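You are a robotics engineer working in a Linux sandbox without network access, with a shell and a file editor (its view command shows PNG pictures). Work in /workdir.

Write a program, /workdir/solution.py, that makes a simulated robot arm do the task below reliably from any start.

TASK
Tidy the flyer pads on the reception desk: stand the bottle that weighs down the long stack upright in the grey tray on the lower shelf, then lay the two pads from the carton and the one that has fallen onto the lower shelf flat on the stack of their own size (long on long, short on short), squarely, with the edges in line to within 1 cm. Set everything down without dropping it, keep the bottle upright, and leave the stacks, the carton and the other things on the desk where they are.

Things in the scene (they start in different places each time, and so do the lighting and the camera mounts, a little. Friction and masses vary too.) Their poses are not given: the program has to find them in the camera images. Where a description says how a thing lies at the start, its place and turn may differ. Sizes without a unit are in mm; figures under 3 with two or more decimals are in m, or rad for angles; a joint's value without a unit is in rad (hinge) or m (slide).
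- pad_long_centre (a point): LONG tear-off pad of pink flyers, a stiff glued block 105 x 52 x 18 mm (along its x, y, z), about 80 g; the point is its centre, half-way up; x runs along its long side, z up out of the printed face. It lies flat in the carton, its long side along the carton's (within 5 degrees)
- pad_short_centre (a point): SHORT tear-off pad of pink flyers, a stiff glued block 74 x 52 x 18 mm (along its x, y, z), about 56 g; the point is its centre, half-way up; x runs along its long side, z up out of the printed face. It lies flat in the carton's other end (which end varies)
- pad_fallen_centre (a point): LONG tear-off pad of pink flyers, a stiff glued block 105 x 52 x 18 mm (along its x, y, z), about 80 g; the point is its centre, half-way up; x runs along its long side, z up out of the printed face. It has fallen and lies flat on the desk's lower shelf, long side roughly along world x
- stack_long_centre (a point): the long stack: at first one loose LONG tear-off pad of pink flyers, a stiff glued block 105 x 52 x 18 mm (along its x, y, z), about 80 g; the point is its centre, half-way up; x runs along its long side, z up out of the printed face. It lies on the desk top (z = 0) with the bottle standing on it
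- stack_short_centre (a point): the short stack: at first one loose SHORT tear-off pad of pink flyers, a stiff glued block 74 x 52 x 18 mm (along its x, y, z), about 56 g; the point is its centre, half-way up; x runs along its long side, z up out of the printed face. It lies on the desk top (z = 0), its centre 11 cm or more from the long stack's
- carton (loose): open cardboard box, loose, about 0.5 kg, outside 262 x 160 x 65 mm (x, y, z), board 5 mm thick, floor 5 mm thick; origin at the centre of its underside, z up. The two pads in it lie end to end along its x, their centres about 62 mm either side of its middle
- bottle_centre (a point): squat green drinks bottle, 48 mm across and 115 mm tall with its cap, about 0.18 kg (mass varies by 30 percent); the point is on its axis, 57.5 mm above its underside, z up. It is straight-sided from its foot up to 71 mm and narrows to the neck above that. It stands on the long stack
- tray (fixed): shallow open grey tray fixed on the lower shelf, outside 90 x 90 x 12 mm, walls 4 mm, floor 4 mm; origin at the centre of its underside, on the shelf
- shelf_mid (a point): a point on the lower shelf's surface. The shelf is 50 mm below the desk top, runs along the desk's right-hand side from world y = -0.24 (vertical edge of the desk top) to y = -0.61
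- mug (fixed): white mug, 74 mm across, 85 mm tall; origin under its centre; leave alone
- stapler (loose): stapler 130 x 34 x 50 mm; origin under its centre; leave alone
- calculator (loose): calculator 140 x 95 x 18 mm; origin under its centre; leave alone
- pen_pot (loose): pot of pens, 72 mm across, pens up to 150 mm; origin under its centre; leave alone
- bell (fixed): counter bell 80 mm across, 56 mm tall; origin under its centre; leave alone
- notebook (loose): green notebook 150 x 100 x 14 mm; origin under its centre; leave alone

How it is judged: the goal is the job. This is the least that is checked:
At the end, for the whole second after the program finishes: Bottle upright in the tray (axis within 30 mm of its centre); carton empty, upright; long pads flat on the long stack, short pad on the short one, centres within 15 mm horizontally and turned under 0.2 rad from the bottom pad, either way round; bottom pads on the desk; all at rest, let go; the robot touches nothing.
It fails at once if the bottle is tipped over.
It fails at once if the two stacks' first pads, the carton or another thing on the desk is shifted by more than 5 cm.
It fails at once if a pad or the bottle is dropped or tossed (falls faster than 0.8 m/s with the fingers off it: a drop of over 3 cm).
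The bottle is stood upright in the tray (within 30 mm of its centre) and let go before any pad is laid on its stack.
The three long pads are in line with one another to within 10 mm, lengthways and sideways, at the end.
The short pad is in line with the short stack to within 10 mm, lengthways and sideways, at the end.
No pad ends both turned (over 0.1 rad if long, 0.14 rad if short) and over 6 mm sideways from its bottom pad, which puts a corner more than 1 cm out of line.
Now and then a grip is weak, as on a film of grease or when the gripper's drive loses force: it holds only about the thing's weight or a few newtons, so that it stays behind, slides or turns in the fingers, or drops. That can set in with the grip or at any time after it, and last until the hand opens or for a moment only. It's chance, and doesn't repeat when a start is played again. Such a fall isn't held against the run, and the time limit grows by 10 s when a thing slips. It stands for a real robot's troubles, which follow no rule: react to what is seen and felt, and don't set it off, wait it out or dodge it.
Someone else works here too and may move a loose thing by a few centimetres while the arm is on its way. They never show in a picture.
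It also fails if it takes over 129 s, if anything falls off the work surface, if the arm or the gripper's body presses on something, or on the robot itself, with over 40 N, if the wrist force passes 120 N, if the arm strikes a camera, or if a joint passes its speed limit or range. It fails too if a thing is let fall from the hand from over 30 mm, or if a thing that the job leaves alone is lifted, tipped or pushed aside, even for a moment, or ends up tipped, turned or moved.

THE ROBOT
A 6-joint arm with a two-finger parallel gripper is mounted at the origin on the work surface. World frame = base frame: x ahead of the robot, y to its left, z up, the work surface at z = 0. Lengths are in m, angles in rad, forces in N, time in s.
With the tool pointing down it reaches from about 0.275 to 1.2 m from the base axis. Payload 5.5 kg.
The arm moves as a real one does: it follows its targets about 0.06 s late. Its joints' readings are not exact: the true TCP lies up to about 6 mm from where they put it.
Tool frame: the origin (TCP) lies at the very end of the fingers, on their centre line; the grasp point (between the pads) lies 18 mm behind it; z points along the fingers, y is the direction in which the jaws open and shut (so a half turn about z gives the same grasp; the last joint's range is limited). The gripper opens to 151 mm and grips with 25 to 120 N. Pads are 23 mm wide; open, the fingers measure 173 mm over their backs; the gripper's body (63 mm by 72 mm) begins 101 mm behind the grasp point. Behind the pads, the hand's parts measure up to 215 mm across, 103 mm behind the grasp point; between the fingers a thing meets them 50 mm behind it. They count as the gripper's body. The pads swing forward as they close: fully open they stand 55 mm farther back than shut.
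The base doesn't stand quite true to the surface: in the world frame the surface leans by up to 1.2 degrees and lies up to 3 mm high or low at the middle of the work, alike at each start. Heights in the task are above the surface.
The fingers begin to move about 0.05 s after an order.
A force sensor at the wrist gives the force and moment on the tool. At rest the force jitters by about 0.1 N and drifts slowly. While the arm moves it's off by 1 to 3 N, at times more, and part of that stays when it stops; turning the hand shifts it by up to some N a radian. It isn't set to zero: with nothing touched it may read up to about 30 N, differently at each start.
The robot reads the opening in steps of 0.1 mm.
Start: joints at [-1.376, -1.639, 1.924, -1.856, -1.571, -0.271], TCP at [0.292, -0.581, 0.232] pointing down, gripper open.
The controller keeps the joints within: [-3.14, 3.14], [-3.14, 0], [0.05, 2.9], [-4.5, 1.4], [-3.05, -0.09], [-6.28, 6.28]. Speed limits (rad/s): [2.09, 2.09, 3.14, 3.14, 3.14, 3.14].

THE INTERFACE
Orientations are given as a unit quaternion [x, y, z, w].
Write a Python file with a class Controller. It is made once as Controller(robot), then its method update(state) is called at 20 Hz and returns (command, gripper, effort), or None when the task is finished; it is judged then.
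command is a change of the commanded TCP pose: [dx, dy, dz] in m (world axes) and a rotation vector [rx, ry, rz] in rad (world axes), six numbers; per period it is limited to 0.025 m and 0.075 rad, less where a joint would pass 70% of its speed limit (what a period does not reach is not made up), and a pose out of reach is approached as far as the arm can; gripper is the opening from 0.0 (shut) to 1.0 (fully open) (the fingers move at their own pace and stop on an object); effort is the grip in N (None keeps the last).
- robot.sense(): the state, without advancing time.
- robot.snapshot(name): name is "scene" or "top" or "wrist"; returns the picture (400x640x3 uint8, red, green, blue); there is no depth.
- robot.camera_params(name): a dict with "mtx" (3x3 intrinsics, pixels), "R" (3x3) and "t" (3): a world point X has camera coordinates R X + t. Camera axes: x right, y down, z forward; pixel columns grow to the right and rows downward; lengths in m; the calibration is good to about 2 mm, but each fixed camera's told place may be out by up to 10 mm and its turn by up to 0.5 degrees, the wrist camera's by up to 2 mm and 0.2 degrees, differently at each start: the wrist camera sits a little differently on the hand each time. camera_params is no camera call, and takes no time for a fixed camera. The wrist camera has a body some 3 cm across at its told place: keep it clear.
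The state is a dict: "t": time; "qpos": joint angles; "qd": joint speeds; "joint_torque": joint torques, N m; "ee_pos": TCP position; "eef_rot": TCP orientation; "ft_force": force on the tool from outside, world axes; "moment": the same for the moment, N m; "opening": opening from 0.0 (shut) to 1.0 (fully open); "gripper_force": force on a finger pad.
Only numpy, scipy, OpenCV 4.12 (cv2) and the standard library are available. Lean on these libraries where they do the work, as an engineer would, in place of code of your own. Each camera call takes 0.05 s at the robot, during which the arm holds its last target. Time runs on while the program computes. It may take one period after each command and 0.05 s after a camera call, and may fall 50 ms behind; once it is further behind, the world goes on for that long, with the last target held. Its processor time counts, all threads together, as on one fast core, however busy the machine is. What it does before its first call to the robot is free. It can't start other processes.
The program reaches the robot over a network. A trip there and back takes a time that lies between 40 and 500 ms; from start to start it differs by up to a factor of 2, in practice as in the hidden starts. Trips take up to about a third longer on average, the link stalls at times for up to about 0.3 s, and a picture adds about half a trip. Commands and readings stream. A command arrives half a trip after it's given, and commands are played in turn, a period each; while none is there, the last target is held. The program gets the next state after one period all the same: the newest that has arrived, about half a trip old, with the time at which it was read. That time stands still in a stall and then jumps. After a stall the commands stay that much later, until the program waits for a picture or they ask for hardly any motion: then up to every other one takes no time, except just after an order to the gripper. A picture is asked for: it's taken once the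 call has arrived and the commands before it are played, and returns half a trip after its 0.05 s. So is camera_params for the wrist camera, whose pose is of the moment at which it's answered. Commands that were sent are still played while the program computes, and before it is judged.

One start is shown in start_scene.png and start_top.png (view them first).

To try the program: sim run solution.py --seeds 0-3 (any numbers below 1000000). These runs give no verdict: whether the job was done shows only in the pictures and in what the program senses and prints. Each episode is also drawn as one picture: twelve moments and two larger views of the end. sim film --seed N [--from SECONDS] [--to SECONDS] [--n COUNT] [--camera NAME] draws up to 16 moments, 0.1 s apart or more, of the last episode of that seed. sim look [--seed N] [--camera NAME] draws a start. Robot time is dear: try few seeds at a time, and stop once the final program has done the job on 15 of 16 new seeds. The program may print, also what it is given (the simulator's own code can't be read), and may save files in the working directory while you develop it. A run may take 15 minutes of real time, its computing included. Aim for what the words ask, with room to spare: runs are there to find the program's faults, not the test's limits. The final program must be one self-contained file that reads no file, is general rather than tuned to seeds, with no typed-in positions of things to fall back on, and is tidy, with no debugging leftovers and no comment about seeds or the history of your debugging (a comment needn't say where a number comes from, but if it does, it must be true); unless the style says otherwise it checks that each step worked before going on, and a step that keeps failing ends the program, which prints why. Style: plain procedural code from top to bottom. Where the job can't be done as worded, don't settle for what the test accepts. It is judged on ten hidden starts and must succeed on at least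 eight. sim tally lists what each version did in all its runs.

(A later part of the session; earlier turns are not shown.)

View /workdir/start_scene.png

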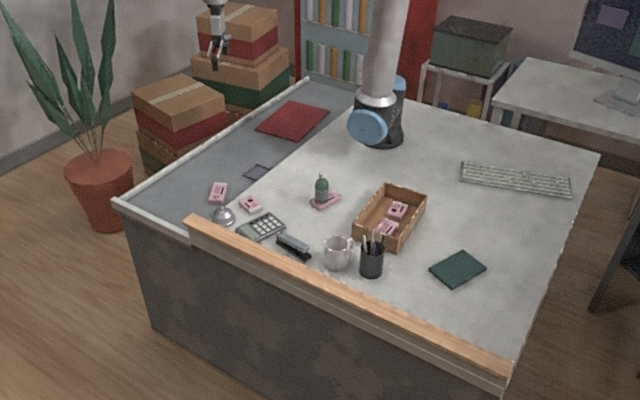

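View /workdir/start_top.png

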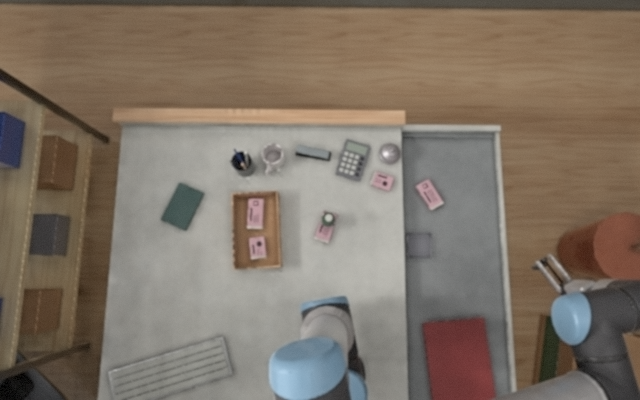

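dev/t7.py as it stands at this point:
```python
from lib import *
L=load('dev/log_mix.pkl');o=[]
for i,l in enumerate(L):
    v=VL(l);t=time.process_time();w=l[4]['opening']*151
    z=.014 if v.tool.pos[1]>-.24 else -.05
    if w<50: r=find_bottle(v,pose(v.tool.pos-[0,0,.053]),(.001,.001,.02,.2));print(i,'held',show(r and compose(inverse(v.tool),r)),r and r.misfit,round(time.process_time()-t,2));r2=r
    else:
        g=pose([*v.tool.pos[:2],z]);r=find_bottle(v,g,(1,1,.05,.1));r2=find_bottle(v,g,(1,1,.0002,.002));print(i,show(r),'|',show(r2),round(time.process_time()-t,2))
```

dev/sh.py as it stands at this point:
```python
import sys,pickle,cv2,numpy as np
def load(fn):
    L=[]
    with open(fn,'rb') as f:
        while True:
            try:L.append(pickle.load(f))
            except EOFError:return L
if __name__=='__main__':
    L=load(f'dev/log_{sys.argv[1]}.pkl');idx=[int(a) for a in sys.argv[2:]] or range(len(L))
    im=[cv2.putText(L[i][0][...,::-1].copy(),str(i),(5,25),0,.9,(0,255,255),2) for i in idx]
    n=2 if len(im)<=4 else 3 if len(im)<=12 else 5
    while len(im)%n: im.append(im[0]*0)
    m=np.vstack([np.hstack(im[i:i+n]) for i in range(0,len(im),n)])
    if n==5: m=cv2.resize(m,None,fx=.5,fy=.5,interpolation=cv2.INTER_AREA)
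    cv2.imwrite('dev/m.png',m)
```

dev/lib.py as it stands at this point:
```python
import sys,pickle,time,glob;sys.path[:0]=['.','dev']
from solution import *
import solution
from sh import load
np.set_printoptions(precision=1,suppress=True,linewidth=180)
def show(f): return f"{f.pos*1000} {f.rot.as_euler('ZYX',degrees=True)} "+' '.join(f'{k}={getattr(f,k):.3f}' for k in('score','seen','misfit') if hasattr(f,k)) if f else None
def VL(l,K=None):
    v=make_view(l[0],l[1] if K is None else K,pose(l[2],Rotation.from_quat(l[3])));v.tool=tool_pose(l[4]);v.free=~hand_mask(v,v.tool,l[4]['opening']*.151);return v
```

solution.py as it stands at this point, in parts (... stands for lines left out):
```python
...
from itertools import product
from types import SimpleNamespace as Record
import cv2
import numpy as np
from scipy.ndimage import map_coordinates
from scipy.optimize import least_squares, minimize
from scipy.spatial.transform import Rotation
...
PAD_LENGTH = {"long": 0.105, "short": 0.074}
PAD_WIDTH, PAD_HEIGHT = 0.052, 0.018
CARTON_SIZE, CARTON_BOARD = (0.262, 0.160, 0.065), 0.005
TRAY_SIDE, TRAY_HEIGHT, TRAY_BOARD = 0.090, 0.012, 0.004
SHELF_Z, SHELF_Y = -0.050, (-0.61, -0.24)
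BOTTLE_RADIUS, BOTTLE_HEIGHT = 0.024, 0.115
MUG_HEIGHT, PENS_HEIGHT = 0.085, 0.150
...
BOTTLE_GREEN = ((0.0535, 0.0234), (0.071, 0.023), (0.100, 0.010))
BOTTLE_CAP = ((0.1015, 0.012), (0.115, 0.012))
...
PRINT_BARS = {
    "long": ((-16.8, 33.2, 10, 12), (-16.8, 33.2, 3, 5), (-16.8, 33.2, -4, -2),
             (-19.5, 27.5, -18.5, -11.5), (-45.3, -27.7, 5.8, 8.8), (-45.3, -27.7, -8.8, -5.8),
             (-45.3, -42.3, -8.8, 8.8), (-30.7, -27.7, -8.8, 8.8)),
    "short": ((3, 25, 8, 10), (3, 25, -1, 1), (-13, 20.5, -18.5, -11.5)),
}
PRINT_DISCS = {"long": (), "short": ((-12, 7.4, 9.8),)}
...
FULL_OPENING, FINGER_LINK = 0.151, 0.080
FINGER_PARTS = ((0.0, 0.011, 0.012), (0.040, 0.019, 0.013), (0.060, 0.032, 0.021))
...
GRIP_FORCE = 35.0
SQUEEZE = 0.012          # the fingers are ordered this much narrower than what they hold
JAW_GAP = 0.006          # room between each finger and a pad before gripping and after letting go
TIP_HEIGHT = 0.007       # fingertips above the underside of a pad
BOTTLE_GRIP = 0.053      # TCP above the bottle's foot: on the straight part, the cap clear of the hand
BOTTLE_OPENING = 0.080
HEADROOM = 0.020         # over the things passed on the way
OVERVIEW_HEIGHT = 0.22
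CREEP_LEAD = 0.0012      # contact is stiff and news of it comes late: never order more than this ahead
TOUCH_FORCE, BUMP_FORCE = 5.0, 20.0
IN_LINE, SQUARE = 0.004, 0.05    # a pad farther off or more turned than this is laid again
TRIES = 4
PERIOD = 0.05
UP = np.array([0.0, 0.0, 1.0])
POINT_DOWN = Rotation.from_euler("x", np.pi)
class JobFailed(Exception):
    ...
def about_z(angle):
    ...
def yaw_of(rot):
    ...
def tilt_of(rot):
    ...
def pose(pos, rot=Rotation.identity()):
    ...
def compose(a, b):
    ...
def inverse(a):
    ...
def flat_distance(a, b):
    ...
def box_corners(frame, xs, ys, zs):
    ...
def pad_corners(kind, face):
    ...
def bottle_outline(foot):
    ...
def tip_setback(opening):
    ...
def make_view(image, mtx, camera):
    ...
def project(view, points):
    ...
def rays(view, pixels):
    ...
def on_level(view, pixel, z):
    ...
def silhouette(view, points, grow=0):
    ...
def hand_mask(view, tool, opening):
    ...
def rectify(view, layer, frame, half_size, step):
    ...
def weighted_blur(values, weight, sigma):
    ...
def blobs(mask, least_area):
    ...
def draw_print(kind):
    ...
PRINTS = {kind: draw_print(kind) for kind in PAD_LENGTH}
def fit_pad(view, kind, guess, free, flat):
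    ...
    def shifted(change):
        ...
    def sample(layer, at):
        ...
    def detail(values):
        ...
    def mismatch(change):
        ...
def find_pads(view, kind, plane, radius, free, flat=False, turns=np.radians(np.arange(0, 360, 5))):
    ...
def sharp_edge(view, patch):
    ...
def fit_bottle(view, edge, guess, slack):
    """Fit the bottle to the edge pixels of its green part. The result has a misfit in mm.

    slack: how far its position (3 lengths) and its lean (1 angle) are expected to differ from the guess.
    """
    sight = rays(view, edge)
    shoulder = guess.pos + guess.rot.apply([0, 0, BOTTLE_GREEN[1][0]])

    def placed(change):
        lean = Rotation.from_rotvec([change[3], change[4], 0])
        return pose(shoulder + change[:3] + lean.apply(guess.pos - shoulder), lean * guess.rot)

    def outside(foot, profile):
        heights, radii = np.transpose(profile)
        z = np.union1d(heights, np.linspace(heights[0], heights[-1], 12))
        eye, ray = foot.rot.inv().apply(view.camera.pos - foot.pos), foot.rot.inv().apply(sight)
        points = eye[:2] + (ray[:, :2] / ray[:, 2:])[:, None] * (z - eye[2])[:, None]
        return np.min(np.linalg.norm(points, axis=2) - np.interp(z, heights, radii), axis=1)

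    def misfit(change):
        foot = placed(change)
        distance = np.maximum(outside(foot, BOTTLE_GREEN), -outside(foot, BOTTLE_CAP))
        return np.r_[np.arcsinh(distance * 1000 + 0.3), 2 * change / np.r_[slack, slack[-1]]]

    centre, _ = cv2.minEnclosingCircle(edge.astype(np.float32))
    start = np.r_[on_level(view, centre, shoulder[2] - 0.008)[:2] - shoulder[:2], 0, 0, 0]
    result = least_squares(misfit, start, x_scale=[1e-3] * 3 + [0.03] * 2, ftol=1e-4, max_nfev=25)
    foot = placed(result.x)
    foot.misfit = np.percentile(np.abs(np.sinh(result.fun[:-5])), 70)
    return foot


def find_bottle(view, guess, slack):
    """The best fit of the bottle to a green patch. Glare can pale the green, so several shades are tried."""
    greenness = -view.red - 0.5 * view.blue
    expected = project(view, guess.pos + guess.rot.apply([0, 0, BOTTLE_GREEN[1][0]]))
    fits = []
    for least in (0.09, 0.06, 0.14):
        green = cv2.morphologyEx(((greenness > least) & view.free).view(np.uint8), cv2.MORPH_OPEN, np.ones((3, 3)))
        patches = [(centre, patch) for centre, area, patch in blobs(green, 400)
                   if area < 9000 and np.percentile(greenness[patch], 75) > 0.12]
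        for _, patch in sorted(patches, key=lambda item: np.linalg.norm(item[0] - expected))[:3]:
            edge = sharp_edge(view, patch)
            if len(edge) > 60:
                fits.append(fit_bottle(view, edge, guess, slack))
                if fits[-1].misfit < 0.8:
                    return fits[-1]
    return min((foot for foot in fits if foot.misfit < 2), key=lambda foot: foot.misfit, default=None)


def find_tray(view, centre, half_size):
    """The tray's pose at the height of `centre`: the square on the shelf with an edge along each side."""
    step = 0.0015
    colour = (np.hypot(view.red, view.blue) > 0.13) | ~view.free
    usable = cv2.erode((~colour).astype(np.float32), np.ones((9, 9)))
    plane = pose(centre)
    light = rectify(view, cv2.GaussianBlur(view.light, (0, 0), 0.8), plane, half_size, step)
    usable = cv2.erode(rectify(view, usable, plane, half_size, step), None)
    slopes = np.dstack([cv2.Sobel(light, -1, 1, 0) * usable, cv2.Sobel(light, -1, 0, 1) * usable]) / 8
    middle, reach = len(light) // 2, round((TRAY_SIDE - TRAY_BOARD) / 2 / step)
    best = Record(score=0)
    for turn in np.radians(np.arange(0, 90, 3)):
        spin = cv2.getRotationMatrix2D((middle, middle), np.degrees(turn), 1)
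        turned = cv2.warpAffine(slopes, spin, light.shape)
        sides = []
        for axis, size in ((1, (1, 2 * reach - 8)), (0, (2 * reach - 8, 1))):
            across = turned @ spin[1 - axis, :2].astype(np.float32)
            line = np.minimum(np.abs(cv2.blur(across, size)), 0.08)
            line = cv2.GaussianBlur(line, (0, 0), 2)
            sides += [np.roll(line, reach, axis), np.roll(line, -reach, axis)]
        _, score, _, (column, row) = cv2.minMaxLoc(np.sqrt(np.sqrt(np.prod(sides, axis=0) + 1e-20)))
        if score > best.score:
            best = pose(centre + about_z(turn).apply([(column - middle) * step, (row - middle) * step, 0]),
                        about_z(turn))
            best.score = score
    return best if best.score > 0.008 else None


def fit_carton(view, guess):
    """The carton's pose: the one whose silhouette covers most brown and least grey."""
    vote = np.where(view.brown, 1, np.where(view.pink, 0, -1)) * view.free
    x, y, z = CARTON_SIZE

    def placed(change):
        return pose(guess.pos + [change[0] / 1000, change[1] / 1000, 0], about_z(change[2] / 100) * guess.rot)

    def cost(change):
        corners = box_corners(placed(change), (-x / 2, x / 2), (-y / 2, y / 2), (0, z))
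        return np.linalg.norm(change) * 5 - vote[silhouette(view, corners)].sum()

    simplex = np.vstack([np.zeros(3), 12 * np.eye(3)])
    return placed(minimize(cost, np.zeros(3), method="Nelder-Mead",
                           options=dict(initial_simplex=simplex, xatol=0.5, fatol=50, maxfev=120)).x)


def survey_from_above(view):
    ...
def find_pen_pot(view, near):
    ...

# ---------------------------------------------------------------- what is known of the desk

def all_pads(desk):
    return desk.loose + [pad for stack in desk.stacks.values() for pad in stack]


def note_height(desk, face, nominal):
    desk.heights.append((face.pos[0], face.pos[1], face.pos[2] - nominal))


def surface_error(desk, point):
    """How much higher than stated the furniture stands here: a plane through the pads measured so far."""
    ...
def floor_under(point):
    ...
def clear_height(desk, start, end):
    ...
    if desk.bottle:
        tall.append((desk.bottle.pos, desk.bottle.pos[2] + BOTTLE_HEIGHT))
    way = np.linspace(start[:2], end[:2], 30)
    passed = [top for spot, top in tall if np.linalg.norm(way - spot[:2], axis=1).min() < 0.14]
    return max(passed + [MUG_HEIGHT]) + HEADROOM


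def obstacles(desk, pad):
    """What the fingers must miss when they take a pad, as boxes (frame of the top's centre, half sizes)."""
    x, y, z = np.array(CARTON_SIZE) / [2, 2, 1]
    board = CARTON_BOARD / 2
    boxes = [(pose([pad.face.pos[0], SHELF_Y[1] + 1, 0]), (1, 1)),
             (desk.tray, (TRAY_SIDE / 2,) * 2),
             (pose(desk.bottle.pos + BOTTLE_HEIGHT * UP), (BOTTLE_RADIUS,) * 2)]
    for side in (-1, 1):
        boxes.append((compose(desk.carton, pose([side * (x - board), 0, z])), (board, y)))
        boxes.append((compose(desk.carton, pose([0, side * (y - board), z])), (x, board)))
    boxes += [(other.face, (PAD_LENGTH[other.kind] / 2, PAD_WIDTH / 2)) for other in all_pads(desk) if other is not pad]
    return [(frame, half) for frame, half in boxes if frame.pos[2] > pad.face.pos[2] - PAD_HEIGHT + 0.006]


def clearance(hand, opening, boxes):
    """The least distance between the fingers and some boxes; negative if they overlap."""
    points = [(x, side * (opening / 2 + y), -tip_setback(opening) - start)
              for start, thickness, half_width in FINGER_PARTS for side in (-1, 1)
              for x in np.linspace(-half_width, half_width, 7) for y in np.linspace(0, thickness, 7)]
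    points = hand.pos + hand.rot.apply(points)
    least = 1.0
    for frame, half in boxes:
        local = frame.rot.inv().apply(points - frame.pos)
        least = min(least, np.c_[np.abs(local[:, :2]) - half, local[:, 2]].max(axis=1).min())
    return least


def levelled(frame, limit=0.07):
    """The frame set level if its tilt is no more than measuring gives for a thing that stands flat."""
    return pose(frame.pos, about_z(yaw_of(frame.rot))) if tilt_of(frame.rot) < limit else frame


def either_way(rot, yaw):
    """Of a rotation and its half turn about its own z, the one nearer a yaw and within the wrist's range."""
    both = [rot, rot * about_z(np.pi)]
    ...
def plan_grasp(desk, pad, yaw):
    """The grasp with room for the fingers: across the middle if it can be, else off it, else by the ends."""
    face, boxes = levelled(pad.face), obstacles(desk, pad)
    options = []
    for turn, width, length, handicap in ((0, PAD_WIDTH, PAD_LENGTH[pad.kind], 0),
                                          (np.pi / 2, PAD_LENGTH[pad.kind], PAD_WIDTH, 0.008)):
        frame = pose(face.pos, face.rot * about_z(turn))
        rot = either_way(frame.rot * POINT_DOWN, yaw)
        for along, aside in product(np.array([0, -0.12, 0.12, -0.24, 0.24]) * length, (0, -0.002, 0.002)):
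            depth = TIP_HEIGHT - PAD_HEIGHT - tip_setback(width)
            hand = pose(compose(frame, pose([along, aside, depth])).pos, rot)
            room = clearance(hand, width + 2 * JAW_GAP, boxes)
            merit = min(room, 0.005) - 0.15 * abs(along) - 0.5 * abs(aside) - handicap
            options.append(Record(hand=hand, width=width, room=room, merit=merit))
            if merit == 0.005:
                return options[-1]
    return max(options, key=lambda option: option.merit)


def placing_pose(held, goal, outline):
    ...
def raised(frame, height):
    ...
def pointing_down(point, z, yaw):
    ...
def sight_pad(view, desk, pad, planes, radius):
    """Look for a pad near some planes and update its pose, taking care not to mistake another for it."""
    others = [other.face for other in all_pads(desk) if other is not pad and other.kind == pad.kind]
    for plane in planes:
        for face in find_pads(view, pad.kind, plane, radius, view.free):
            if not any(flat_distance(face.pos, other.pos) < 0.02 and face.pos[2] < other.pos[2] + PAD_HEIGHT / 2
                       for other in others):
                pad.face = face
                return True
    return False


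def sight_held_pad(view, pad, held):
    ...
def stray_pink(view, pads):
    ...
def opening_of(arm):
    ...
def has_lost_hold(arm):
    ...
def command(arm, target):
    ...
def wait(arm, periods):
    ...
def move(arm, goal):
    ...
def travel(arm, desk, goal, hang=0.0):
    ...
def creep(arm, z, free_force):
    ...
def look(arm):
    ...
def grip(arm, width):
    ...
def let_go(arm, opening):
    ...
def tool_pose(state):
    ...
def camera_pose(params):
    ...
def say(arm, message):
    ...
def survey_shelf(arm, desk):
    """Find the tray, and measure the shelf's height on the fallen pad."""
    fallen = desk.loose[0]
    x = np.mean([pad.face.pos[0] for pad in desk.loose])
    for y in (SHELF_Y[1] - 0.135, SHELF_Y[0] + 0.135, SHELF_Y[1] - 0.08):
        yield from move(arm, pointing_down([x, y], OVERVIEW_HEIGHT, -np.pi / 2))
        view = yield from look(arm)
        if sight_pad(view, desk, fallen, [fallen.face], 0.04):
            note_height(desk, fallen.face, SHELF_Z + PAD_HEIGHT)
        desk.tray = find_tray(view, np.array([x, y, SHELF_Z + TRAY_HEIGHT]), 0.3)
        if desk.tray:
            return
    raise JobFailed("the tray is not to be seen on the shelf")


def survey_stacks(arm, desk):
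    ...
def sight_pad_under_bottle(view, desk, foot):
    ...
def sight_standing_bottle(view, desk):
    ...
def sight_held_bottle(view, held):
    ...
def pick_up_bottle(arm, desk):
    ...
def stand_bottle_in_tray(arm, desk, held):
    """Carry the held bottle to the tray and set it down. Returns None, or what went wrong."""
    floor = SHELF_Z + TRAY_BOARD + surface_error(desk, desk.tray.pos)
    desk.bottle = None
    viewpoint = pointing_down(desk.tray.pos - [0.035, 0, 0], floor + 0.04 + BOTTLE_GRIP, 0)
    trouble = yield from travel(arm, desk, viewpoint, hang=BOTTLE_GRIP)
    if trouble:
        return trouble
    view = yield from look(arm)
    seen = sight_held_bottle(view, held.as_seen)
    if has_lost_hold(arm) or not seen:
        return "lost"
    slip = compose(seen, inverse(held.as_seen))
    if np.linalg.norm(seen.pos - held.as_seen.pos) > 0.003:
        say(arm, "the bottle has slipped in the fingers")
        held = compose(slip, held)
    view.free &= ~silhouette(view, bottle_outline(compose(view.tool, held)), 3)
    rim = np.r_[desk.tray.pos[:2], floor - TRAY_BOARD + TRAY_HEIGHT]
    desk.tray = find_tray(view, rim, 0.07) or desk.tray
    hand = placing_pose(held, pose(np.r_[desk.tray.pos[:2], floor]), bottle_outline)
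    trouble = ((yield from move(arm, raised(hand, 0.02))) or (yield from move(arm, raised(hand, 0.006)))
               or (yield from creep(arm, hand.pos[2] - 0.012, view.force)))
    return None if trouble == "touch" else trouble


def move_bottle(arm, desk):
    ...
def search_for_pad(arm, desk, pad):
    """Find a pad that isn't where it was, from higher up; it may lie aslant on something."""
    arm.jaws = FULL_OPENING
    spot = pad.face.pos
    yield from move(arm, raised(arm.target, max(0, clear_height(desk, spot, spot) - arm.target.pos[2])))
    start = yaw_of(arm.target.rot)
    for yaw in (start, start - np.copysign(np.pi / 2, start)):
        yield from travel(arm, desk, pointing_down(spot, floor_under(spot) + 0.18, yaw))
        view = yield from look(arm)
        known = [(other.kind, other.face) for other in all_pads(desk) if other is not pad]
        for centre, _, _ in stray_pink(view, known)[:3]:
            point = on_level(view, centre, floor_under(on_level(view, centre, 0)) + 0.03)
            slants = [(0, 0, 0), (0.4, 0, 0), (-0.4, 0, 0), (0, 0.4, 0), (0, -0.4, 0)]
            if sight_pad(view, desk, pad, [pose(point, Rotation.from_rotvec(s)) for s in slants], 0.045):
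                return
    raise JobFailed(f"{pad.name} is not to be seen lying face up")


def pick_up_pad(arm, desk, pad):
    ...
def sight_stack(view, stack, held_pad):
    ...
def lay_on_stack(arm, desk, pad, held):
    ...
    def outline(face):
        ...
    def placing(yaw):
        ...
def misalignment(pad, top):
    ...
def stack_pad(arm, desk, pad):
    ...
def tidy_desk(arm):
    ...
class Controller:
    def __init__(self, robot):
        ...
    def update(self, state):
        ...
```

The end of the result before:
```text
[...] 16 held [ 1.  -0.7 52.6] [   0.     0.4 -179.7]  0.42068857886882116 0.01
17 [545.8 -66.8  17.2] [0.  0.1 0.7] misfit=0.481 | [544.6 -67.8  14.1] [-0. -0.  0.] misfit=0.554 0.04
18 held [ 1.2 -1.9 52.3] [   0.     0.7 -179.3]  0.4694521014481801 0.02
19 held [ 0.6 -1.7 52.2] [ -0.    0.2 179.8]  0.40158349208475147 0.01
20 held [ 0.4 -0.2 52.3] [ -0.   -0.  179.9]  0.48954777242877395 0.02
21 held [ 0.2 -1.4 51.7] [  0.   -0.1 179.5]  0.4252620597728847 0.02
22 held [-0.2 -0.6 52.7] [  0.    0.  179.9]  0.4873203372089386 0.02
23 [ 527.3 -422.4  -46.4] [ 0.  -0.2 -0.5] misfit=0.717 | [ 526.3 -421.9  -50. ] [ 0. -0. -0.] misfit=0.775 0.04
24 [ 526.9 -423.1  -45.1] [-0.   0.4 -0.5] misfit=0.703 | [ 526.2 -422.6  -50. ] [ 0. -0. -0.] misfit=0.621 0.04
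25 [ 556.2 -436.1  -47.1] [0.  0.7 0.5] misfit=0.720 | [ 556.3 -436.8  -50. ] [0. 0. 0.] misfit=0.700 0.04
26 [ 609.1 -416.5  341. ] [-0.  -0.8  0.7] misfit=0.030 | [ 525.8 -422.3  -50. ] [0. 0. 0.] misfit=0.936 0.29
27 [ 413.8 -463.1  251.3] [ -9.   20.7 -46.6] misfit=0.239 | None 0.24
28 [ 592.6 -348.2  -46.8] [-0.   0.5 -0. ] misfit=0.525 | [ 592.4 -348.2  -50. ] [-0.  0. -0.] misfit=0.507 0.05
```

```bash
cd /workdir; python3 - <<'E'
exec(open('/workdir/dev/ed.py').read())
rep("has a misfit in mm.","has a misfit in pixels.")
rep("        return np.r_[np.arcsinh(distance * 1000 + 0.3), 2 * change / np.r_[slack, slack[-1]]]",
"        pixels = distance * view.mtx[0, 0] / np.linalg.norm(shoulder + change[:3] - view.camera.pos)\n        return np.r_[np.arcsinh(pixels + 0.5), 2.5 * change / np.r_[slack, slack[-1]]]")
rep("""                fits.append(fit_bottle(view, edge, guess, slack))
                if fits[-1].misfit < 0.8:
                    return fits[-1]
    return min((foot for foot in fits if foot.misfit < 2), key=lambda foot: foot.misfit, default=None)""",
"""                foot = fit_bottle(view, edge, guess, slack)
                if foot.misfit < 2.5 and abs(foot.pos[2] - guess.pos[2]) < 0.09:
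                    fits.append(foot)
        if any(foot.misfit < 1.2 for foot in fits):
            break
    return min(fits, key=lambda foot: foot.misfit, default=None)""")
rep("key=lambda item: np.linalg.norm(item[0] - expected))[:3]","key=lambda item: np.linalg.norm(item[0] - expected))[:2]")
save()
E
python3 dev/t7.py | tail -14; rm dev/log_406.81.pkl; sim run dev/wrap.py --seeds 2,3,5,9,12,24 > dev/o2.txt; grep -vE "LOOK|fit_pad|plan_grasp|find_|creep None|sight_held|387.5|printed" dev/o2.txt
```

```text
15 [500.3  86.9  16.8] [-0.  -0.6  1.1] misfit=0.840 | [498.6  85.4  14.1] [-0. -0.  0.] misfit=1.185 0.06
16 held [ 1.  -0.7 52.4] [   0.     0.3 -179.7]  0.7147029064416982 0.02
17 [545.7 -66.8  17. ] [0.  0.1 0.7] misfit=0.826 | [544.6 -67.8  14.1] [-0. -0.  0.] misfit=0.940 0.05
18 held [ 1.  -1.9 52.3] [   0.     0.7 -179.2]  0.7496510174656615 0.02
19 held [ 0.5 -1.8 52.2] [ -0.    0.1 179.9]  0.6914961986628494 0.02
20 held [ 0.3 -0.4 52.6] [  -0.   -0. -180.]  0.8172510635976903 0.1
21 held [ 0.2 -1.6 51.5] [  0.   -0.2 179.7]  0.6990300002082106 0.05
22 held [-0.4 -0.7 52.9] [  0.  -0. 180.]  0.8259323938703594 0.12
23 [ 527.6 -422.3  -46. ] [ 0.  -0.4 -0.5] misfit=0.970 | [ 526.3 -421.9  -50. ] [ 0. -0. -0.] misfit=1.028 0.25
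24 [ 527.2 -423.   -45.2] [-0.   0.2 -0.4] misfit=0.902 | [ 526.2 -422.5  -50. ] [ 0. -0. -0.] misfit=0.796 0.21
25 [ 556.5 -436.2  -46.7] [0.  0.6 0.5] misfit=0.970 | [ 556.4 -436.8  -50. ] [0. 0. 0.] misfit=0.887 0.22
26 [ 528.7 -422.1  -50.3] [ 0.  -2.3 -0. ] misfit=0.848 | [ 526. -422.  -50.] [-0. -0.  0.] misfit=0.975 0.14
27 None | None 0.43
28 [ 593.  -348.1  -46.7] [0.  0.3 0.1] misfit=0.720 | [ 592.5 -348.2  -50. ] [-0. -0.  0.] misfit=0.696 0.21
seed 2: ran (65.92 s, 2.91 s of it while the program computed)
  peaks (forces smoothed over 0.04 s; joint_speed as a share of its limit): {'wrist_N': 21.08, 'joint_speed': 0.46}; upsets: ['pad_fallen was moved 19 mm at 14.9 s']
    /workdir/dev/log_5137.pkl
       [20.6] creep touch z-goal 5.1 [-1.7  1.5 10.7]
      22.3 s  the bottle stands in the tray, 1 mm off its centre
       [35.7] creep touch z-goal 5.3 [-3.3  0.9 11.7]
      37.0 s  the fallen pad lies -0.0 mm along, -0.0 mm across and 0.000 rad turned from the one below
       [49.5] creep touch z-goal 5.5 [-4.1  0.7 11.8]
      50.8 s  the carton's long pad lies 0.0 mm along, 0.1 mm across and 0.001 rad turned from the one below
       [62.5] creep touch z-goal 7.7 [-2.2  1.4  9.6]
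      63.9 s  the carton's short pad lies 0.8 mm along, 0.1 mm across and -0.002 rad turned from the one below
      64.4 s  done
seed 3: ran (76.03 s, 2.68 s of it while the program computed)
  peaks (forces smoothed over 0.04 s; joint_speed as a share of its limit): {'wrist_N': 26.58, 'joint_speed': 0.54}; upsets: ['pad_fallen was moved 25 mm at 2.3 s']
    /workdir/dev/log_62904.pkl
       [18.5] creep touch z-goal 12.3 [-0.5  0.8  6.8]
      20.5 s  the bottle stands in the tray, 1 mm off its centre
       [35.6] creep touch z-goal 4.0 [-6.3  3.7 20.5]
      37.4 s  the fallen pad lies 0.2 mm along, 0.1 mm across and -0.002 rad turned from the one below
       [53.3] creep touch z-goal 4.6 [-3.1  1.8  8.1]
      55.1 s  the carton's long pad lies 0.2 mm along, -0.0 mm across and 0.002 rad turned from the one below
       [71.7] creep touch z-goal 5.8 [-2.1  0.4  5.5]
      73.7 s  the carton's short pad lies 0.4 mm along, 0.1 mm across and 0.000 rad turned from the one below
      74.3 s  done
seed 5: ran (67.36 s, 2.64 s of it while the program computed)
  peaks (forces smoothed over 0.04 s; joint_speed as a share of its limit): {'wrist_N': 21.18, 'joint_speed': 0.62}
    /workdir/dev/log_31324.pkl
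       [18.2] creep touch z-goal 9.7 [-0.9 -0.6  4.7]
      20.1 s  the bottle stands in the tray, 0 mm off its centre
       [25.1] GRIPFORCE 7.925494015216827 51.71449602122017
       [25.2] GRIPFORCE 39.525554180145264 49.92712864721486
       [32.9] creep touch z-goal 5.4 [-3.8  2.5 13.1]
      34.5 s  the fallen pad lies 0.1 mm along, -0.3 mm across and -0.000 rad turned from the one below
       [48.9] creep touch z-goal 5.2 [-3.5 -0.4  8.9]
      50.5 s  the carton's long pad lies 0.6 mm along, 0.3 mm across and -0.003 rad turned from the one below
       [63.6] creep touch z-goal 6.6 [-2.7  0.2 11.2]
      65.3 s  the carton's short pad lies 0.1 mm along, -0.1 mm across and -0.003 rad turned from the one below
      65.8 s  done
seed 9: ran (73.55 s, 2.87 s of it while the program computed)
  peaks (forces smoothed over 0.04 s; joint_speed as a share of its limit): {'wrist_N': 18.48, 'joint_speed': 0.61}; upsets: ['pad_fallen was moved 22 mm at 8.3 s']
    /workdir/dev/log_69830.pkl
       [18.1] creep touch z-goal 11.5 [-0.7  1.   7.5]
      20.0 s  the bottle stands in the tray, 1 mm off its centre
       [33.9] creep touch z-goal 4.8 [-2.4  2.2 10. ]
      35.6 s  the fallen pad lies 0.3 mm along, 0.1 mm across and 0.000 rad turned from the one below
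       [52.2] creep touch z-goal 4.0 [-3.4  2.8 14.7]
      53.9 s  the carton's long pad lies -0.3 mm along, 0.1 mm across and 0.005 rad turned from the one below
       [69.7] creep touch z-goal 4.8 [-2.9  0.3 10.6]
      71.4 s  the carton's short pad lies -0.3 mm along, 0.3 mm across and -0.002 rad turned from the one below
      71.9 s  done
seed 12: ran (61.63 s, 1.96 s of it while the program computed)
  peaks (forces smoothed over 0.04 s; joint_speed as a share of its limit): {'wrist_N': 23.26, 'joint_speed': 0.45}
    /workdir/dev/log_53166.pkl
       [14.8] creep touch z-goal 10.1 [-1.3  1.3  9.4]
      16.4 s  the bottle stands in the tray, 1 mm off its centre
       [24.0] GRIPFORCE 10.917554944753647 51.59533819628648
       [24.1] GRIPFORCE 36.63294033729471 49.450497347480116
       [27.2] creep touch z-goal 5.6 [-3.1  2.5  9.9]
      28.5 s  the fallen pad lies 0.0 mm along, 0.2 mm across and -0.000 rad turned from the one below
       [33.6] GRIPFORCE 18.539892733097076 51.11870689655172
      44.8 s  the carton's long pad lies -0.1 mm along, -0.0 mm across and -0.000 rad turned from the one below
       [50.0] GRIPFORCE 35.31225264072418 50.403759946949606
       [58.2] creep touch z-goal 6.4 [-5.8  1.9 14.4]
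      59.6 s  the carton's short pad lies -0.2 mm along, -0.0 mm across and -0.003 rad turned from the one below
      60.1 s  done
seed 24: stopped at 23.94 s: the force at the wrist passed 120 N (23.94 s, 0.88 s of it while the program computed)
  peaks (forces smoothed over 0.04 s; joint_speed as a share of its limit): {'wrist_N': 121.52, 'joint_speed': 0.37}; upsets: ['pad_fallen was moved 35 mm at 8.2 s']
    /workdir/dev/log_27273.pkl
       [14.5] creep touch z-goal 35.0 [ -2.7 -48.6  19.7]
       [22.5] GRIPFORCE 9.996860255596403 47.067340848806374
       [22.6] GRIPFORCE 41.83705483443191 44.92250000000001
      23.5 s  the bottle has slipped in the fingers
seed 2 drawn, picture: /workdir/pics/film_15_2.png
seed 3 drawn, picture: /workdir/pics/film_15_3.png
seed 5 drawn, picture: /workdir/pics/film_15_5.png
seed 9 drawn, picture: /workdir/pics/film_15_9.png
seed 12 drawn, picture: /workdir/pics/film_15_12.png
seed 24 drawn, picture: /workdir/pics/film_15_24.png
6 run
```

```bash
cd /workdir; sed -n '/^seed 24: /,$p' dev/o2.txt; sed -n '/^seed 12: /,/^seed 24/p' dev/o2.txt | sed -n '/\[33/,/44.8 s/p'; python3 dev/sh.py 27273
```

View /workdir/dev/m.png

```text
seed 24: stopped at 23.94 s: the force at the wrist passed 120 N (23.94 s, 0.88 s of it while the program computed)
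  peaks (forces smoothed over 0.04 s; joint_speed as a share of its limit): {'wrist_N': 121.52, 'joint_speed': 0.37}; upsets: ['pad_fallen was moved 35 mm at 8.2 s']
  printed:
    /workdir/dev/log_27273.pkl
       [2.0] LOOK 0 [ 386.5 -375.   220. ] [ -90.   -0. -180.]  drift [0. 0. 0.] open 151.0 0
       [2.0] fit_pad long [ 392.8 -302.2  -39.5] [-172.3   -1.8   -0.6] score=0.969 seen=1.000
       [2.0] find_tray  [ 576.6 -303.7  -38. ] [6. 0. 0.] score=0.072
       [5.5] LOOK 1 [449.5 -13.7 220. ] [ 39.7   0.  180. ]  drift [-0. -0. -0.] open 151.0 0
       [5.5] find_bottle  [ 544.6 -118.4   17.3] [0. 0. 0.] misfit=0.592
       [5.5] fit_pad short [413.1  85.   12.7] [92.9  0.   0. ] score=0.989 seen=1.000
       [5.5] fit_pad long [ 545.  -108.4    9.3] [86.1 -0.   0. ] score=0.971 seen=0.361
       [7.2] LOOK 2 [ 544.6 -118.4  145.1] [  -0.    0. -180.]  drift [-0. -0. -0.] open 80.0 0
       [7.2] find_bottle  [ 549.4 -118.8   14.5] [-0.  -0.6  0.6] misfit=0.508
       [7.2] fit_pad long [ 547.6 -106.3   11.5] [86.3 -0.   0. ] score=0.987 seen=0.397
       [7.2] find_bottle  [ 547.8 -119.6   11.5] [-0. -0.  0.] misfit=0.710
       [8.6] LOOK 3 [ 547.8 -119.6   64.4] [   0.    0. -180.]  drift [-0.  0. -0.] open 80.0 0
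       [8.6] find_bottle  [ 549.4 -118.7   14.7] [-0.  -0.3  0.8] misfit=0.700
       [8.6] fit_pad long [ 547.8 -106.4   12.7] [86.4 -0.   0.1] score=0.985 seen=0.381
       [8.6] find_bottle  [ 548.1 -119.8   12.7] [-0. -0.  0.] misfit=0.824
       [10.3] LOOK 4 [ 548.  -119.7   77.5] [  -0.    0. -180.]  drift [-0.1  0.1 -0.1] open 45.8 36
       [10.3] find_bottle  [ 548.3 -117.5   23.7] [-0.  -0.4 -0. ] misfit=0.681
       [10.3] sight_held_bottle  [ 0.3 -2.3 53.9] [ -0.    0.4 180. ] 
       [13.5] LOOK 5 [ 541.6 -303.7   40.5] [  -0.   -0. -180.]  drift [ 0.  0. -0.] open 45.8 36
       [13.5] find_bottle  [ 541.6 -301.5  -12.6] [ 0.  -0.1 -0.1] misfit=0.904
       [13.5] sight_held_bottle  [-0.  -2.2 53.1] [ -0.    0.1 179.9] 
       [13.5] find_tray  [ 574.9 -242.2  -44.5] [3. 0. 0.] score=0.053
       [14.5] creep touch z-goal 35.0 [ -2.7 -48.6  19.7]
       [16.0] LOOK 6 [ 575.  -242.4   85.2] [  0.  -0. 180.]  drift [ 0.1 -0.1  0.2] open 80.0 0
       [16.0] find_bottle  [ 576.  -284.6  -50.1] [0.  0.6 1. ] misfit=0.751
       [16.0] find_bottle  [ 576.1 -286.3  -52.4] [0. 0. 0.] misfit=0.809
       [17.6] LOOK 7 [ 576.1 -286.3   82.6] [  -0.    0. -180.]  drift [-0.  0. -0.] open 80.0 0
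       [17.6] find_bottle  [ 578.1 -283.7  -45.5] [0.  0.5 1.7] misfit=0.961
       [17.6] find_bottle  [ 576.7 -286.2  -52.4] [0. 0. 0.] misfit=1.134
       [19.0] LOOK 8 [ 576.7 -286.2    0.6] [  0.  -0. 180.]  drift [ 0. -0.  0.] open 80.0 0
       [19.0] find_bottle  [ 577.7 -284.6  -47.7] [0.  0.6 1.2] misfit=1.079
       [19.0] find_bottle  [ 576.8 -286.5  -52.3] [-0. -0.  0.] misfit=1.305
       [20.5] LOOK 9 [ 576.7 -286.4   12.5] [  -0.    0. -180.]  drift [-0.1  0.1 -0.1] open 45.6 36
       [20.5] find_bottle  [ 576.2 -283.9  -39.2] [0.  0.6 0.2] misfit=1.026
       [20.5] sight_held_bottle  [-0.5 -2.5 51.7] [  -0.    -0.6 -179.9] 
       [22.5] GRIPFORCE 9.996860255596403 47.067340848806374
       [22.6] GRIPFORCE 41.83705483443191 44.92250000000001
       [23.5] LOOK 10 [ 545.9 -248.5   48.4] [ -0.   -0.7 179.3]  drift [ 6.  -6.3  7.6] open 45.0 62
       [23.5] find_bottle  [ 544.  -240.4   -3.3] [0.1 2.  5. ] misfit=1.125
       [23.5] sight_held_bottle  [-2.5 -8.7 51.6] [  -0.1   -2.6 -174.3] 
      23.5 s  the bottle has slipped in the fingers
       [23.5] find_tray  [ 579.5 -273.5  -44.2] [3. 0. 0.] score=0.032
seed 2 drawn, picture: /workdir/pics/film_15_2.png
seed 3 drawn, picture: /workdir/pics/film_15_3.png
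seed 5 drawn, picture: /workdir/pics/film_15_5.png
seed 9 drawn, picture: /workdir/pics/film_15_9.png
seed 12 drawn, picture: /workdir/pics/film_15_12.png
seed 24 drawn, picture: /workdir/pics/film_15_24.png
6 run
       [33.6] GRIPFORCE 18.539892733097076 51.11870689655172
       [37.0] LOOK 14 [ 351.2 -189.6  109.2] [  29.5    0.  -180. ]  drift [-0.   0.1 -0. ] open 51.2 17
       [37.0] fit_pad long [ 350.7 -188.3  125. ] [-150.5    0.3   -0.4] score=0.983 seen=0.951
       [37.0] sight_held_pad  [  0.2  -1.4 -15.8] [-180.    -0.3  179.6] 
       [37.0] fit_pad long [ 424.5 -149.6   33.5] [-150.4   -0.     0. ] score=0.991 seen=0.928
       [39.0] LOOK 15 [ 425.  -150.9   51.8] [  29.6    0.  -180. ]  drift [-0.  0. -0.] open 51.2 17
       [39.0] fit_pad long [ 424.3 -149.7   67.2] [-150.4    0.    -0.4] score=0.981 seen=0.954
       [39.0] sight_held_pad  [  0.   -1.3 -15.4] [-180.    -0.   179.6] 
       [40.6] creep None z-goal 0.3 [ 0.2  0.2 -0.2]
       [43.5] creep None z-goal 0.4 [-0.5  0.9  2.1]
       [44.8] LOOK 16 [ 424.5 -149.6   97.6] [ 29.6  -0.  180. ]  drift [ 0.1 -0.1  0.1] open 64.0 0
       [44.8] fit_pad long [ 424.6 -149.5   51.4] [-150.4   -0.5   -2.2] score=0.990 seen=1.000
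      44.8 s  the carton's long pad lies -0.1 mm along, -0.0 mm across and -0.000 rad turned from the one below
```

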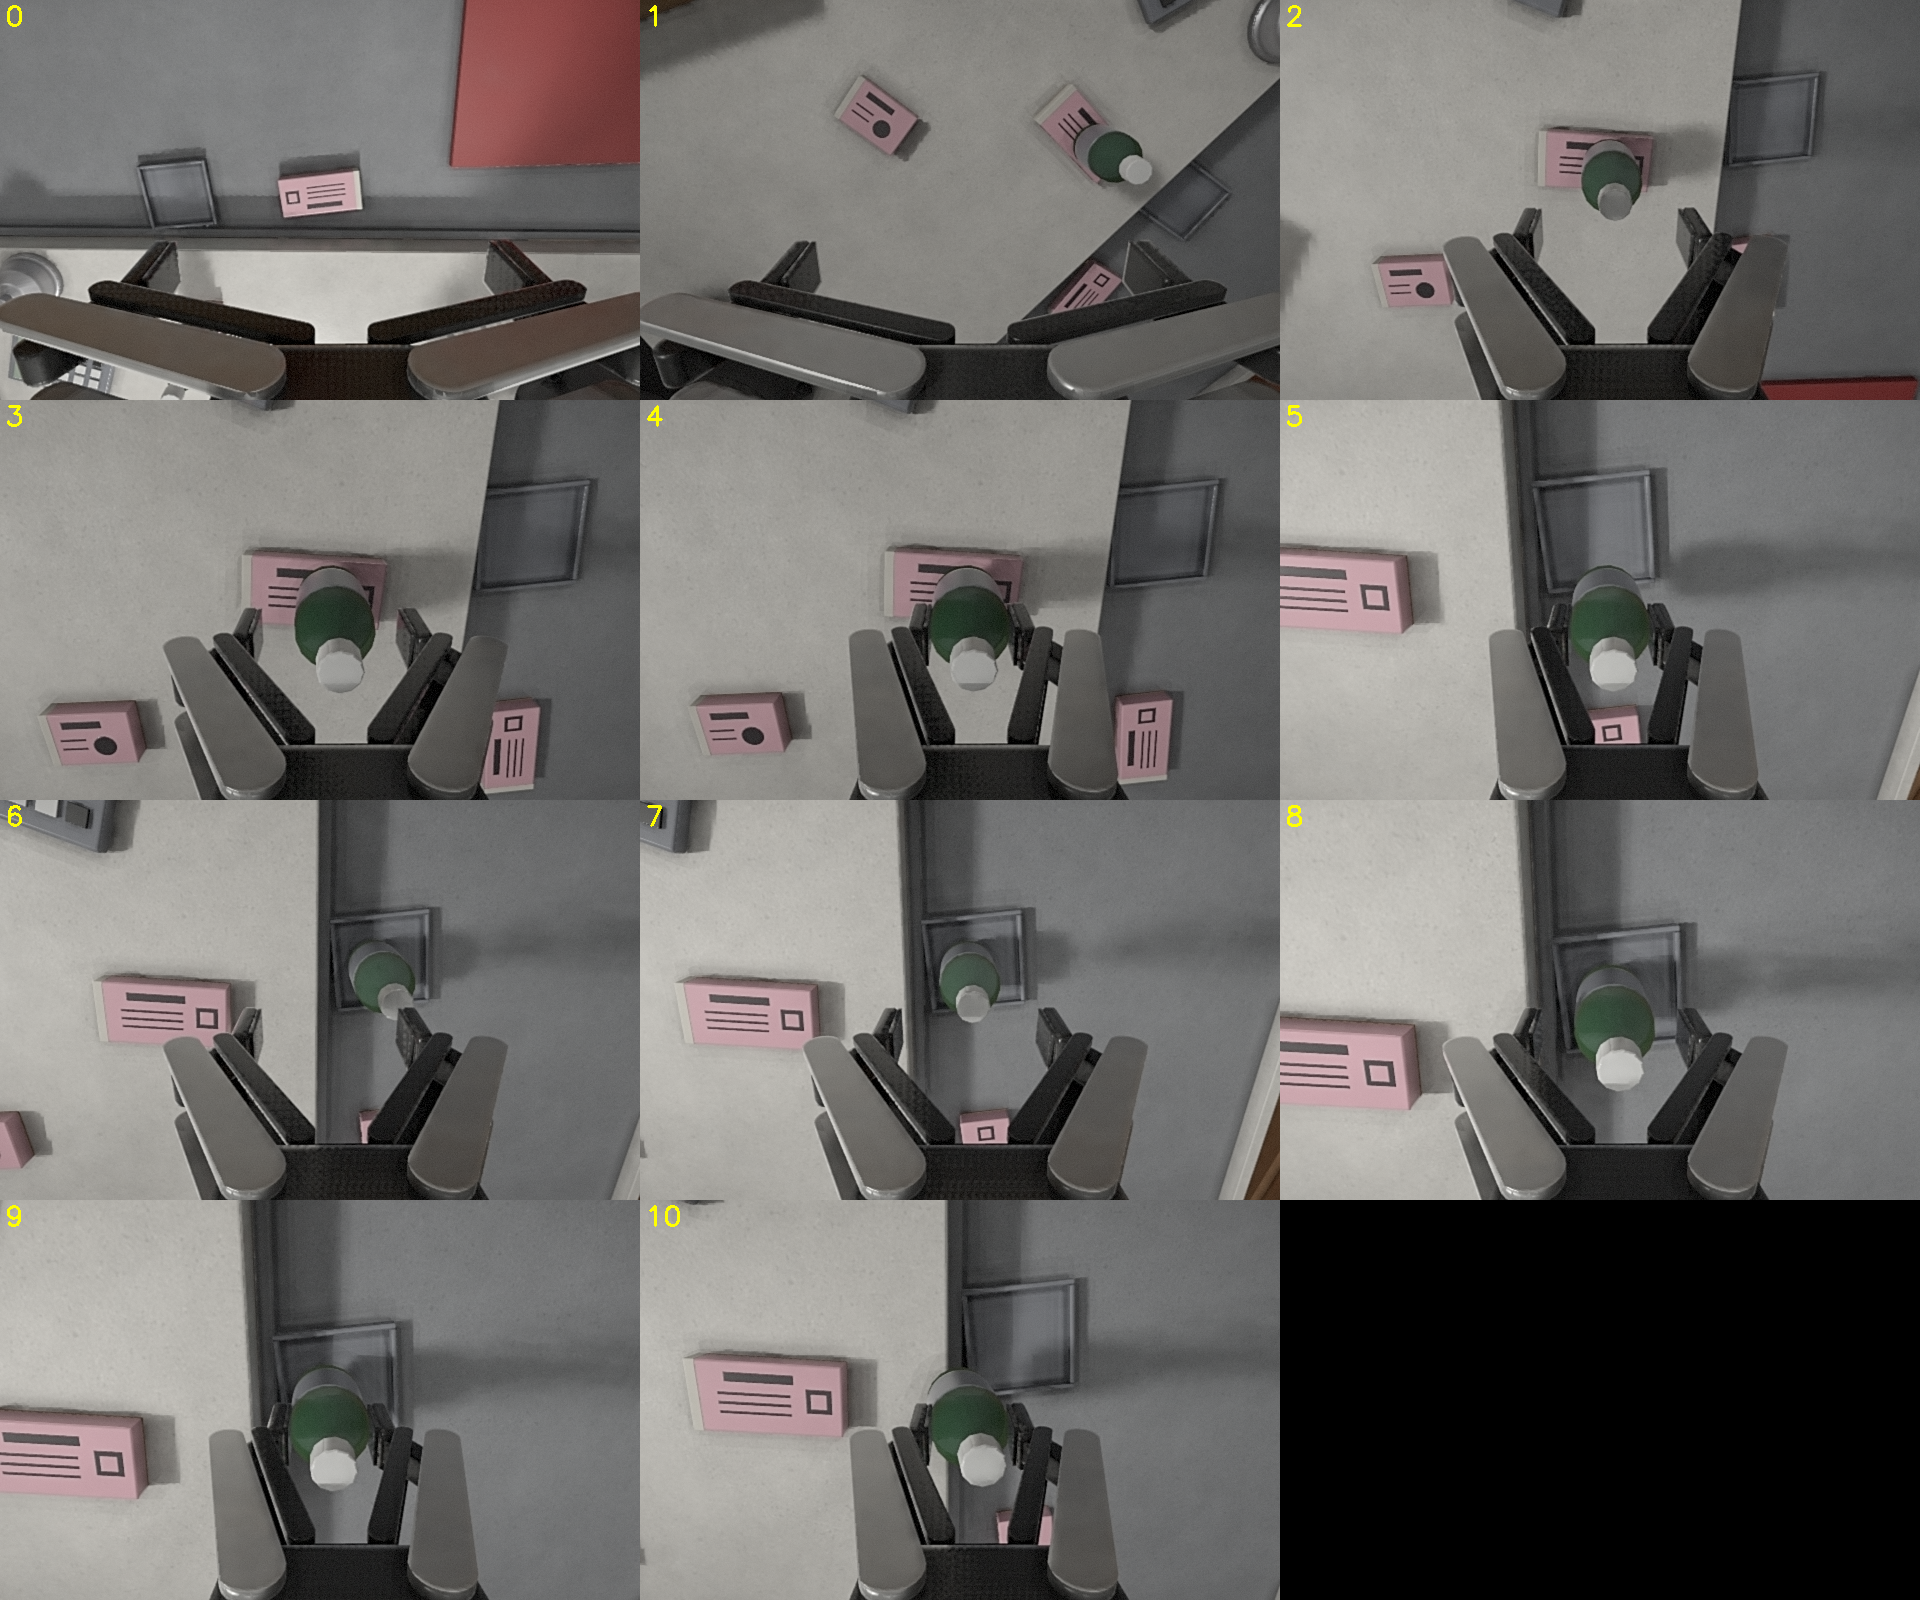

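```bash
cd /workdir; cat dev/o1.txt dev/o2.txt | grep fit_pad | sed 's/.*score=\([0-9.-]*\) seen=\(.*\)/\1 \2/' | sort -n | head -30 | tr '\n' ';'; echo
python3 - <<'E'
exec(open('/workdir/dev/ed.py').read())
between("def find_tray(","def fit_carton(",'''def find_tray(view, centre, radius):
    """The tray's rim, near a point and at its height: the square on the shelf with an edge along each side."""
    step, half, plane = 0.0015, radius + TRAY_SIDE * 0.7, pose(centre)
    grey = (np.hypot(view.red, view.blue) < 0.13) & view.free
    usable = cv2.erode(rectify(view, cv2.erode(grey.astype(np.float32), np.ones((9, 9))), plane, half, step), None)
    light = rectify(view, cv2.GaussianBlur(view.light, (0, 0), 0.8), plane, half, step)
    slopes = np.dstack([cv2.Sobel(light, -1, 1, 0) * usable, cv2.Sobel(light, -1, 0, 1) * usable]) / 8
    middle, reach = len(light) // 2, round((TRAY_SIDE - TRAY_BOARD) / 2 / step)
    y, x = (np.indices(light.shape) - middle) * step
    allowed = (np.hypot(x, y) < radius) & (centre[1] + y < SHELF_Y[1] - TRAY_SIDE / 3)
    best_score, best = 0.02, None
    for turn in np.radians(np.arange(0, 90, 3)):
        spin = cv2.getRotationMatrix2D((middle, middle), np.degrees(turn), 1)
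        turned = cv2.warpAffine(slopes, spin, light.shape)
        sides = []
        for axis, size in ((1, (1, 2 * reach - 8)), (0, (2 * reach - 8, 1))):
            across = turned @ spin[1 - axis, :2].astype(np.float32)
            line = cv2.GaussianBlur(np.minimum(np.abs(cv2.blur(across, size)), 0.08), (0, 0), 2)
            sides += [np.roll(line, reach, axis), np.roll(line, -reach, axis)]
        where = cv2.warpAffine(allowed.view(np.uint8), spin, light.shape, flags=cv2.INTER_NEAREST)
        _, score, _, (column, row) = cv2.minMaxLoc(np.prod(sides, axis=0), where)
        if score > best_score ** 4:
            best_score = score ** 0.25
            best = pose(centre + about_z(turn).apply([x[row, column], y[row, column], 0]), about_z(turn))
    return best


''')
rep("SHELF_Z + TRAY_HEIGHT]), 0.3)","SHELF_Z + TRAY_HEIGHT]), 0.28)")
rep("find_tray(view, rim, 0.07)","find_tray(view, rim, 0.02)")

# grasp planning
between("def obstacles(","def levelled(",'''def obstacles(desk, pad):
    """What the fingers must miss when they take a pad, as boxes (frame of the top's centre, half sizes)."""
    x, y, z = np.array(CARTON_SIZE) / [2, 2, 1]
    board = CARTON_BOARD / 2
    floor = pad_corners(pad.kind, levelled(pad.face))[:, 2].min()
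    boxes = [(pose(floor * UP), (2, 2)),
             (desk.tray, (TRAY_SIDE / 2,) * 2),
             (raised(desk.bottle, BOTTLE_HEIGHT), (BOTTLE_RADIUS,) * 2)]
    if floor < SHELF_Z / 2:
        boxes.append((pose([0.5, SHELF_Y[1] + 1, 0]), (1, 1)))
    for side in (-1, 1):
        boxes.append((compose(desk.carton, pose([side * (x - board), 0, z])), (board, y)))
        boxes.append((compose(desk.carton, pose([0, side * (y - board), z])), (x, board)))
    return boxes + [(other.face, (PAD_LENGTH[other.kind] / 2, PAD_WIDTH / 2)) for other in other_pads(desk, pad)]


def clearance(hand, width, boxes):
    """The least distance between some boxes and the fingers, ready to grip a width; negative if they overlap."""
    points = [(x, side * (width / 2 + JAW_GAP + y), -tip_setback(width) - start)
              for start, thickness, half_width in FINGER_PARTS for side in (-1, 1)
              for x in np.linspace(-half_width, half_width, 7) for y in np.linspace(0, thickness, 7)]
    points = hand.pos + hand.rot.apply(points)
    least = 1.0
    for frame, half in boxes:
        local = frame.rot.inv().apply(points - frame.pos)
        least = min(least, np.c_[np.abs(local[:, :2]) - half, local[:, 2]].max(axis=1).min())
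    return least


''')
rep("clearance(hand, width + 2 * JAW_GAP, boxes)","clearance(hand, width, boxes)")
rep("def levelled(frame, limit=0.07):","def levelled(frame, limit=0.1):")
rep("> 2.4))","> 3))")
rep("def note_height(",'''def other_pads(desk, pad):
    return [other for other in all_pads(desk) if other is not pad]


def note_height(''')
rep("[other.face for other in all_pads(desk) if other is not pad and other.kind == pad.kind]","[other.face for other in other_pads(desk, pad) if other.kind == pad.kind]")
s=s.replace("for other in all_pads(desk) if other is not pad]\n        ","for other in other_pads(desk, pad)]\n        ")
save()
E
grep -n "other_pads\|other is not" solution.py
cat > dev/t8.py <<'E'
from lib import *
for fn in sorted(glob.glob('dev/log_*.pkl')):
    L=load(fn)
    if 'mix' in fn: continue
    v=VL(L[0]);t=time.process_time();tr=find_tray(v,np.r_[v.tool.pos[:2],-.038],.28);t=time.process_time()-t
    v=VL(L[5]);t2=find_tray(v,tr.pos-[0,0,.004],.02)
    rs=[]
    for l in L[7:]:
        v=VL(l)
        if v.tool.pos[2]>.11:continue
        for k in('long','short'):
            f=next(find_pads(v,k,pose([*v.tool.pos[:2],v.tool.pos[2]+.015 if l[4]['opening']<.35 else min(v.tool.pos[2]-.003,.02)]),.02,v.free),None)
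            if f:
                m=silhouette(v,box_corners(f,(-.03,.02),(.018,.023),[0]))&v.free
                if m.sum()>20:rs.append((np.percentile(v.red[m],10),np.percentile(v.blue[m],10),f.score))
    print(fn,show(tr),round(t,2),show(t2),len(rs),np.min(rs,0)*100 if rs else '')
E
python3 dev/t8.py
```

```text
0.437 0.894;0.905 0.460;0.929 0.515;0.937 0.979;0.939 0.979;0.953 0.967;0.956 0.967;0.957 0.959;0.959 0.959;0.961 0.975;0.962 0.961;0.963 0.960;0.964 0.305;0.964 0.976;0.966 0.946;0.966 0.975;0.967 0.932;0.967 1.000;0.967 1.000;0.969 0.955;0.969 1.000;0.970 0.315;0.970 0.931;0.970 0.942;0.970 0.952;0.970 1.000;0.971 0.312;0.971 0.361;0.971 0.943;0.971 0.980;
448:def other_pads(desk, pad):
449:    return [other for other in all_pads(desk) if other is not pad]
491:    return boxes + [(other.face, (PAD_LENGTH[other.kind] / 2, PAD_WIDTH / 2)) for other in other_pads(desk, pad)]
563:    others = [other.face for other in other_pads(desk, pad) if other.kind == pad.kind]
894:        known = [(other.kind, other.face) for other in other_pads(desk, pad)]
994:        known = [(other.kind, other.face) for other in other_pads(desk, pad)]
dev/log_27273.pkl [ 576.6 -303.7  -38. ] [6. 0. 0.]  0.42 [ 581.5 -292.7  -42. ] [6. 0. 0.]  0 
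dev/log_31324.pkl [ 592.8 -335.1  -38. ] [18.  0.  0.]  0.31 [ 599.6 -325.5  -42. ] [15.  0.  0.]  14 [19.7  3.9 96.7]
dev/log_5137.pkl [ 517.3 -421.1  -38. ] [69.  0.  0.]  0.46 [ 517.8 -419.7  -42. ] [69.  0.  0.]  15 [17.6  4.5 96.1]
dev/log_53166.pkl [ 501.2 -321.   -38. ] [24.  0.  0.]  0.31 [ 502.7 -317.1  -42. ] [24.  0.  0.]  15 [21.2  5.5 95.3]
dev/log_62904.pkl [ 423.2 -351.1  -38. ] [72.  0.  0.]  0.31 [ 418.4 -346.4  -42. ] [72.  0.  0.]  15 [18.2  2.6 97.1]
dev/log_69830.pkl [ 463.6 -407.9  -38. ] [84.  0.  0.]  0.31 [ 467.2 -402.2  -42. ] [84.  0.  0.]  14 [16.9  5.7 93.7]
```

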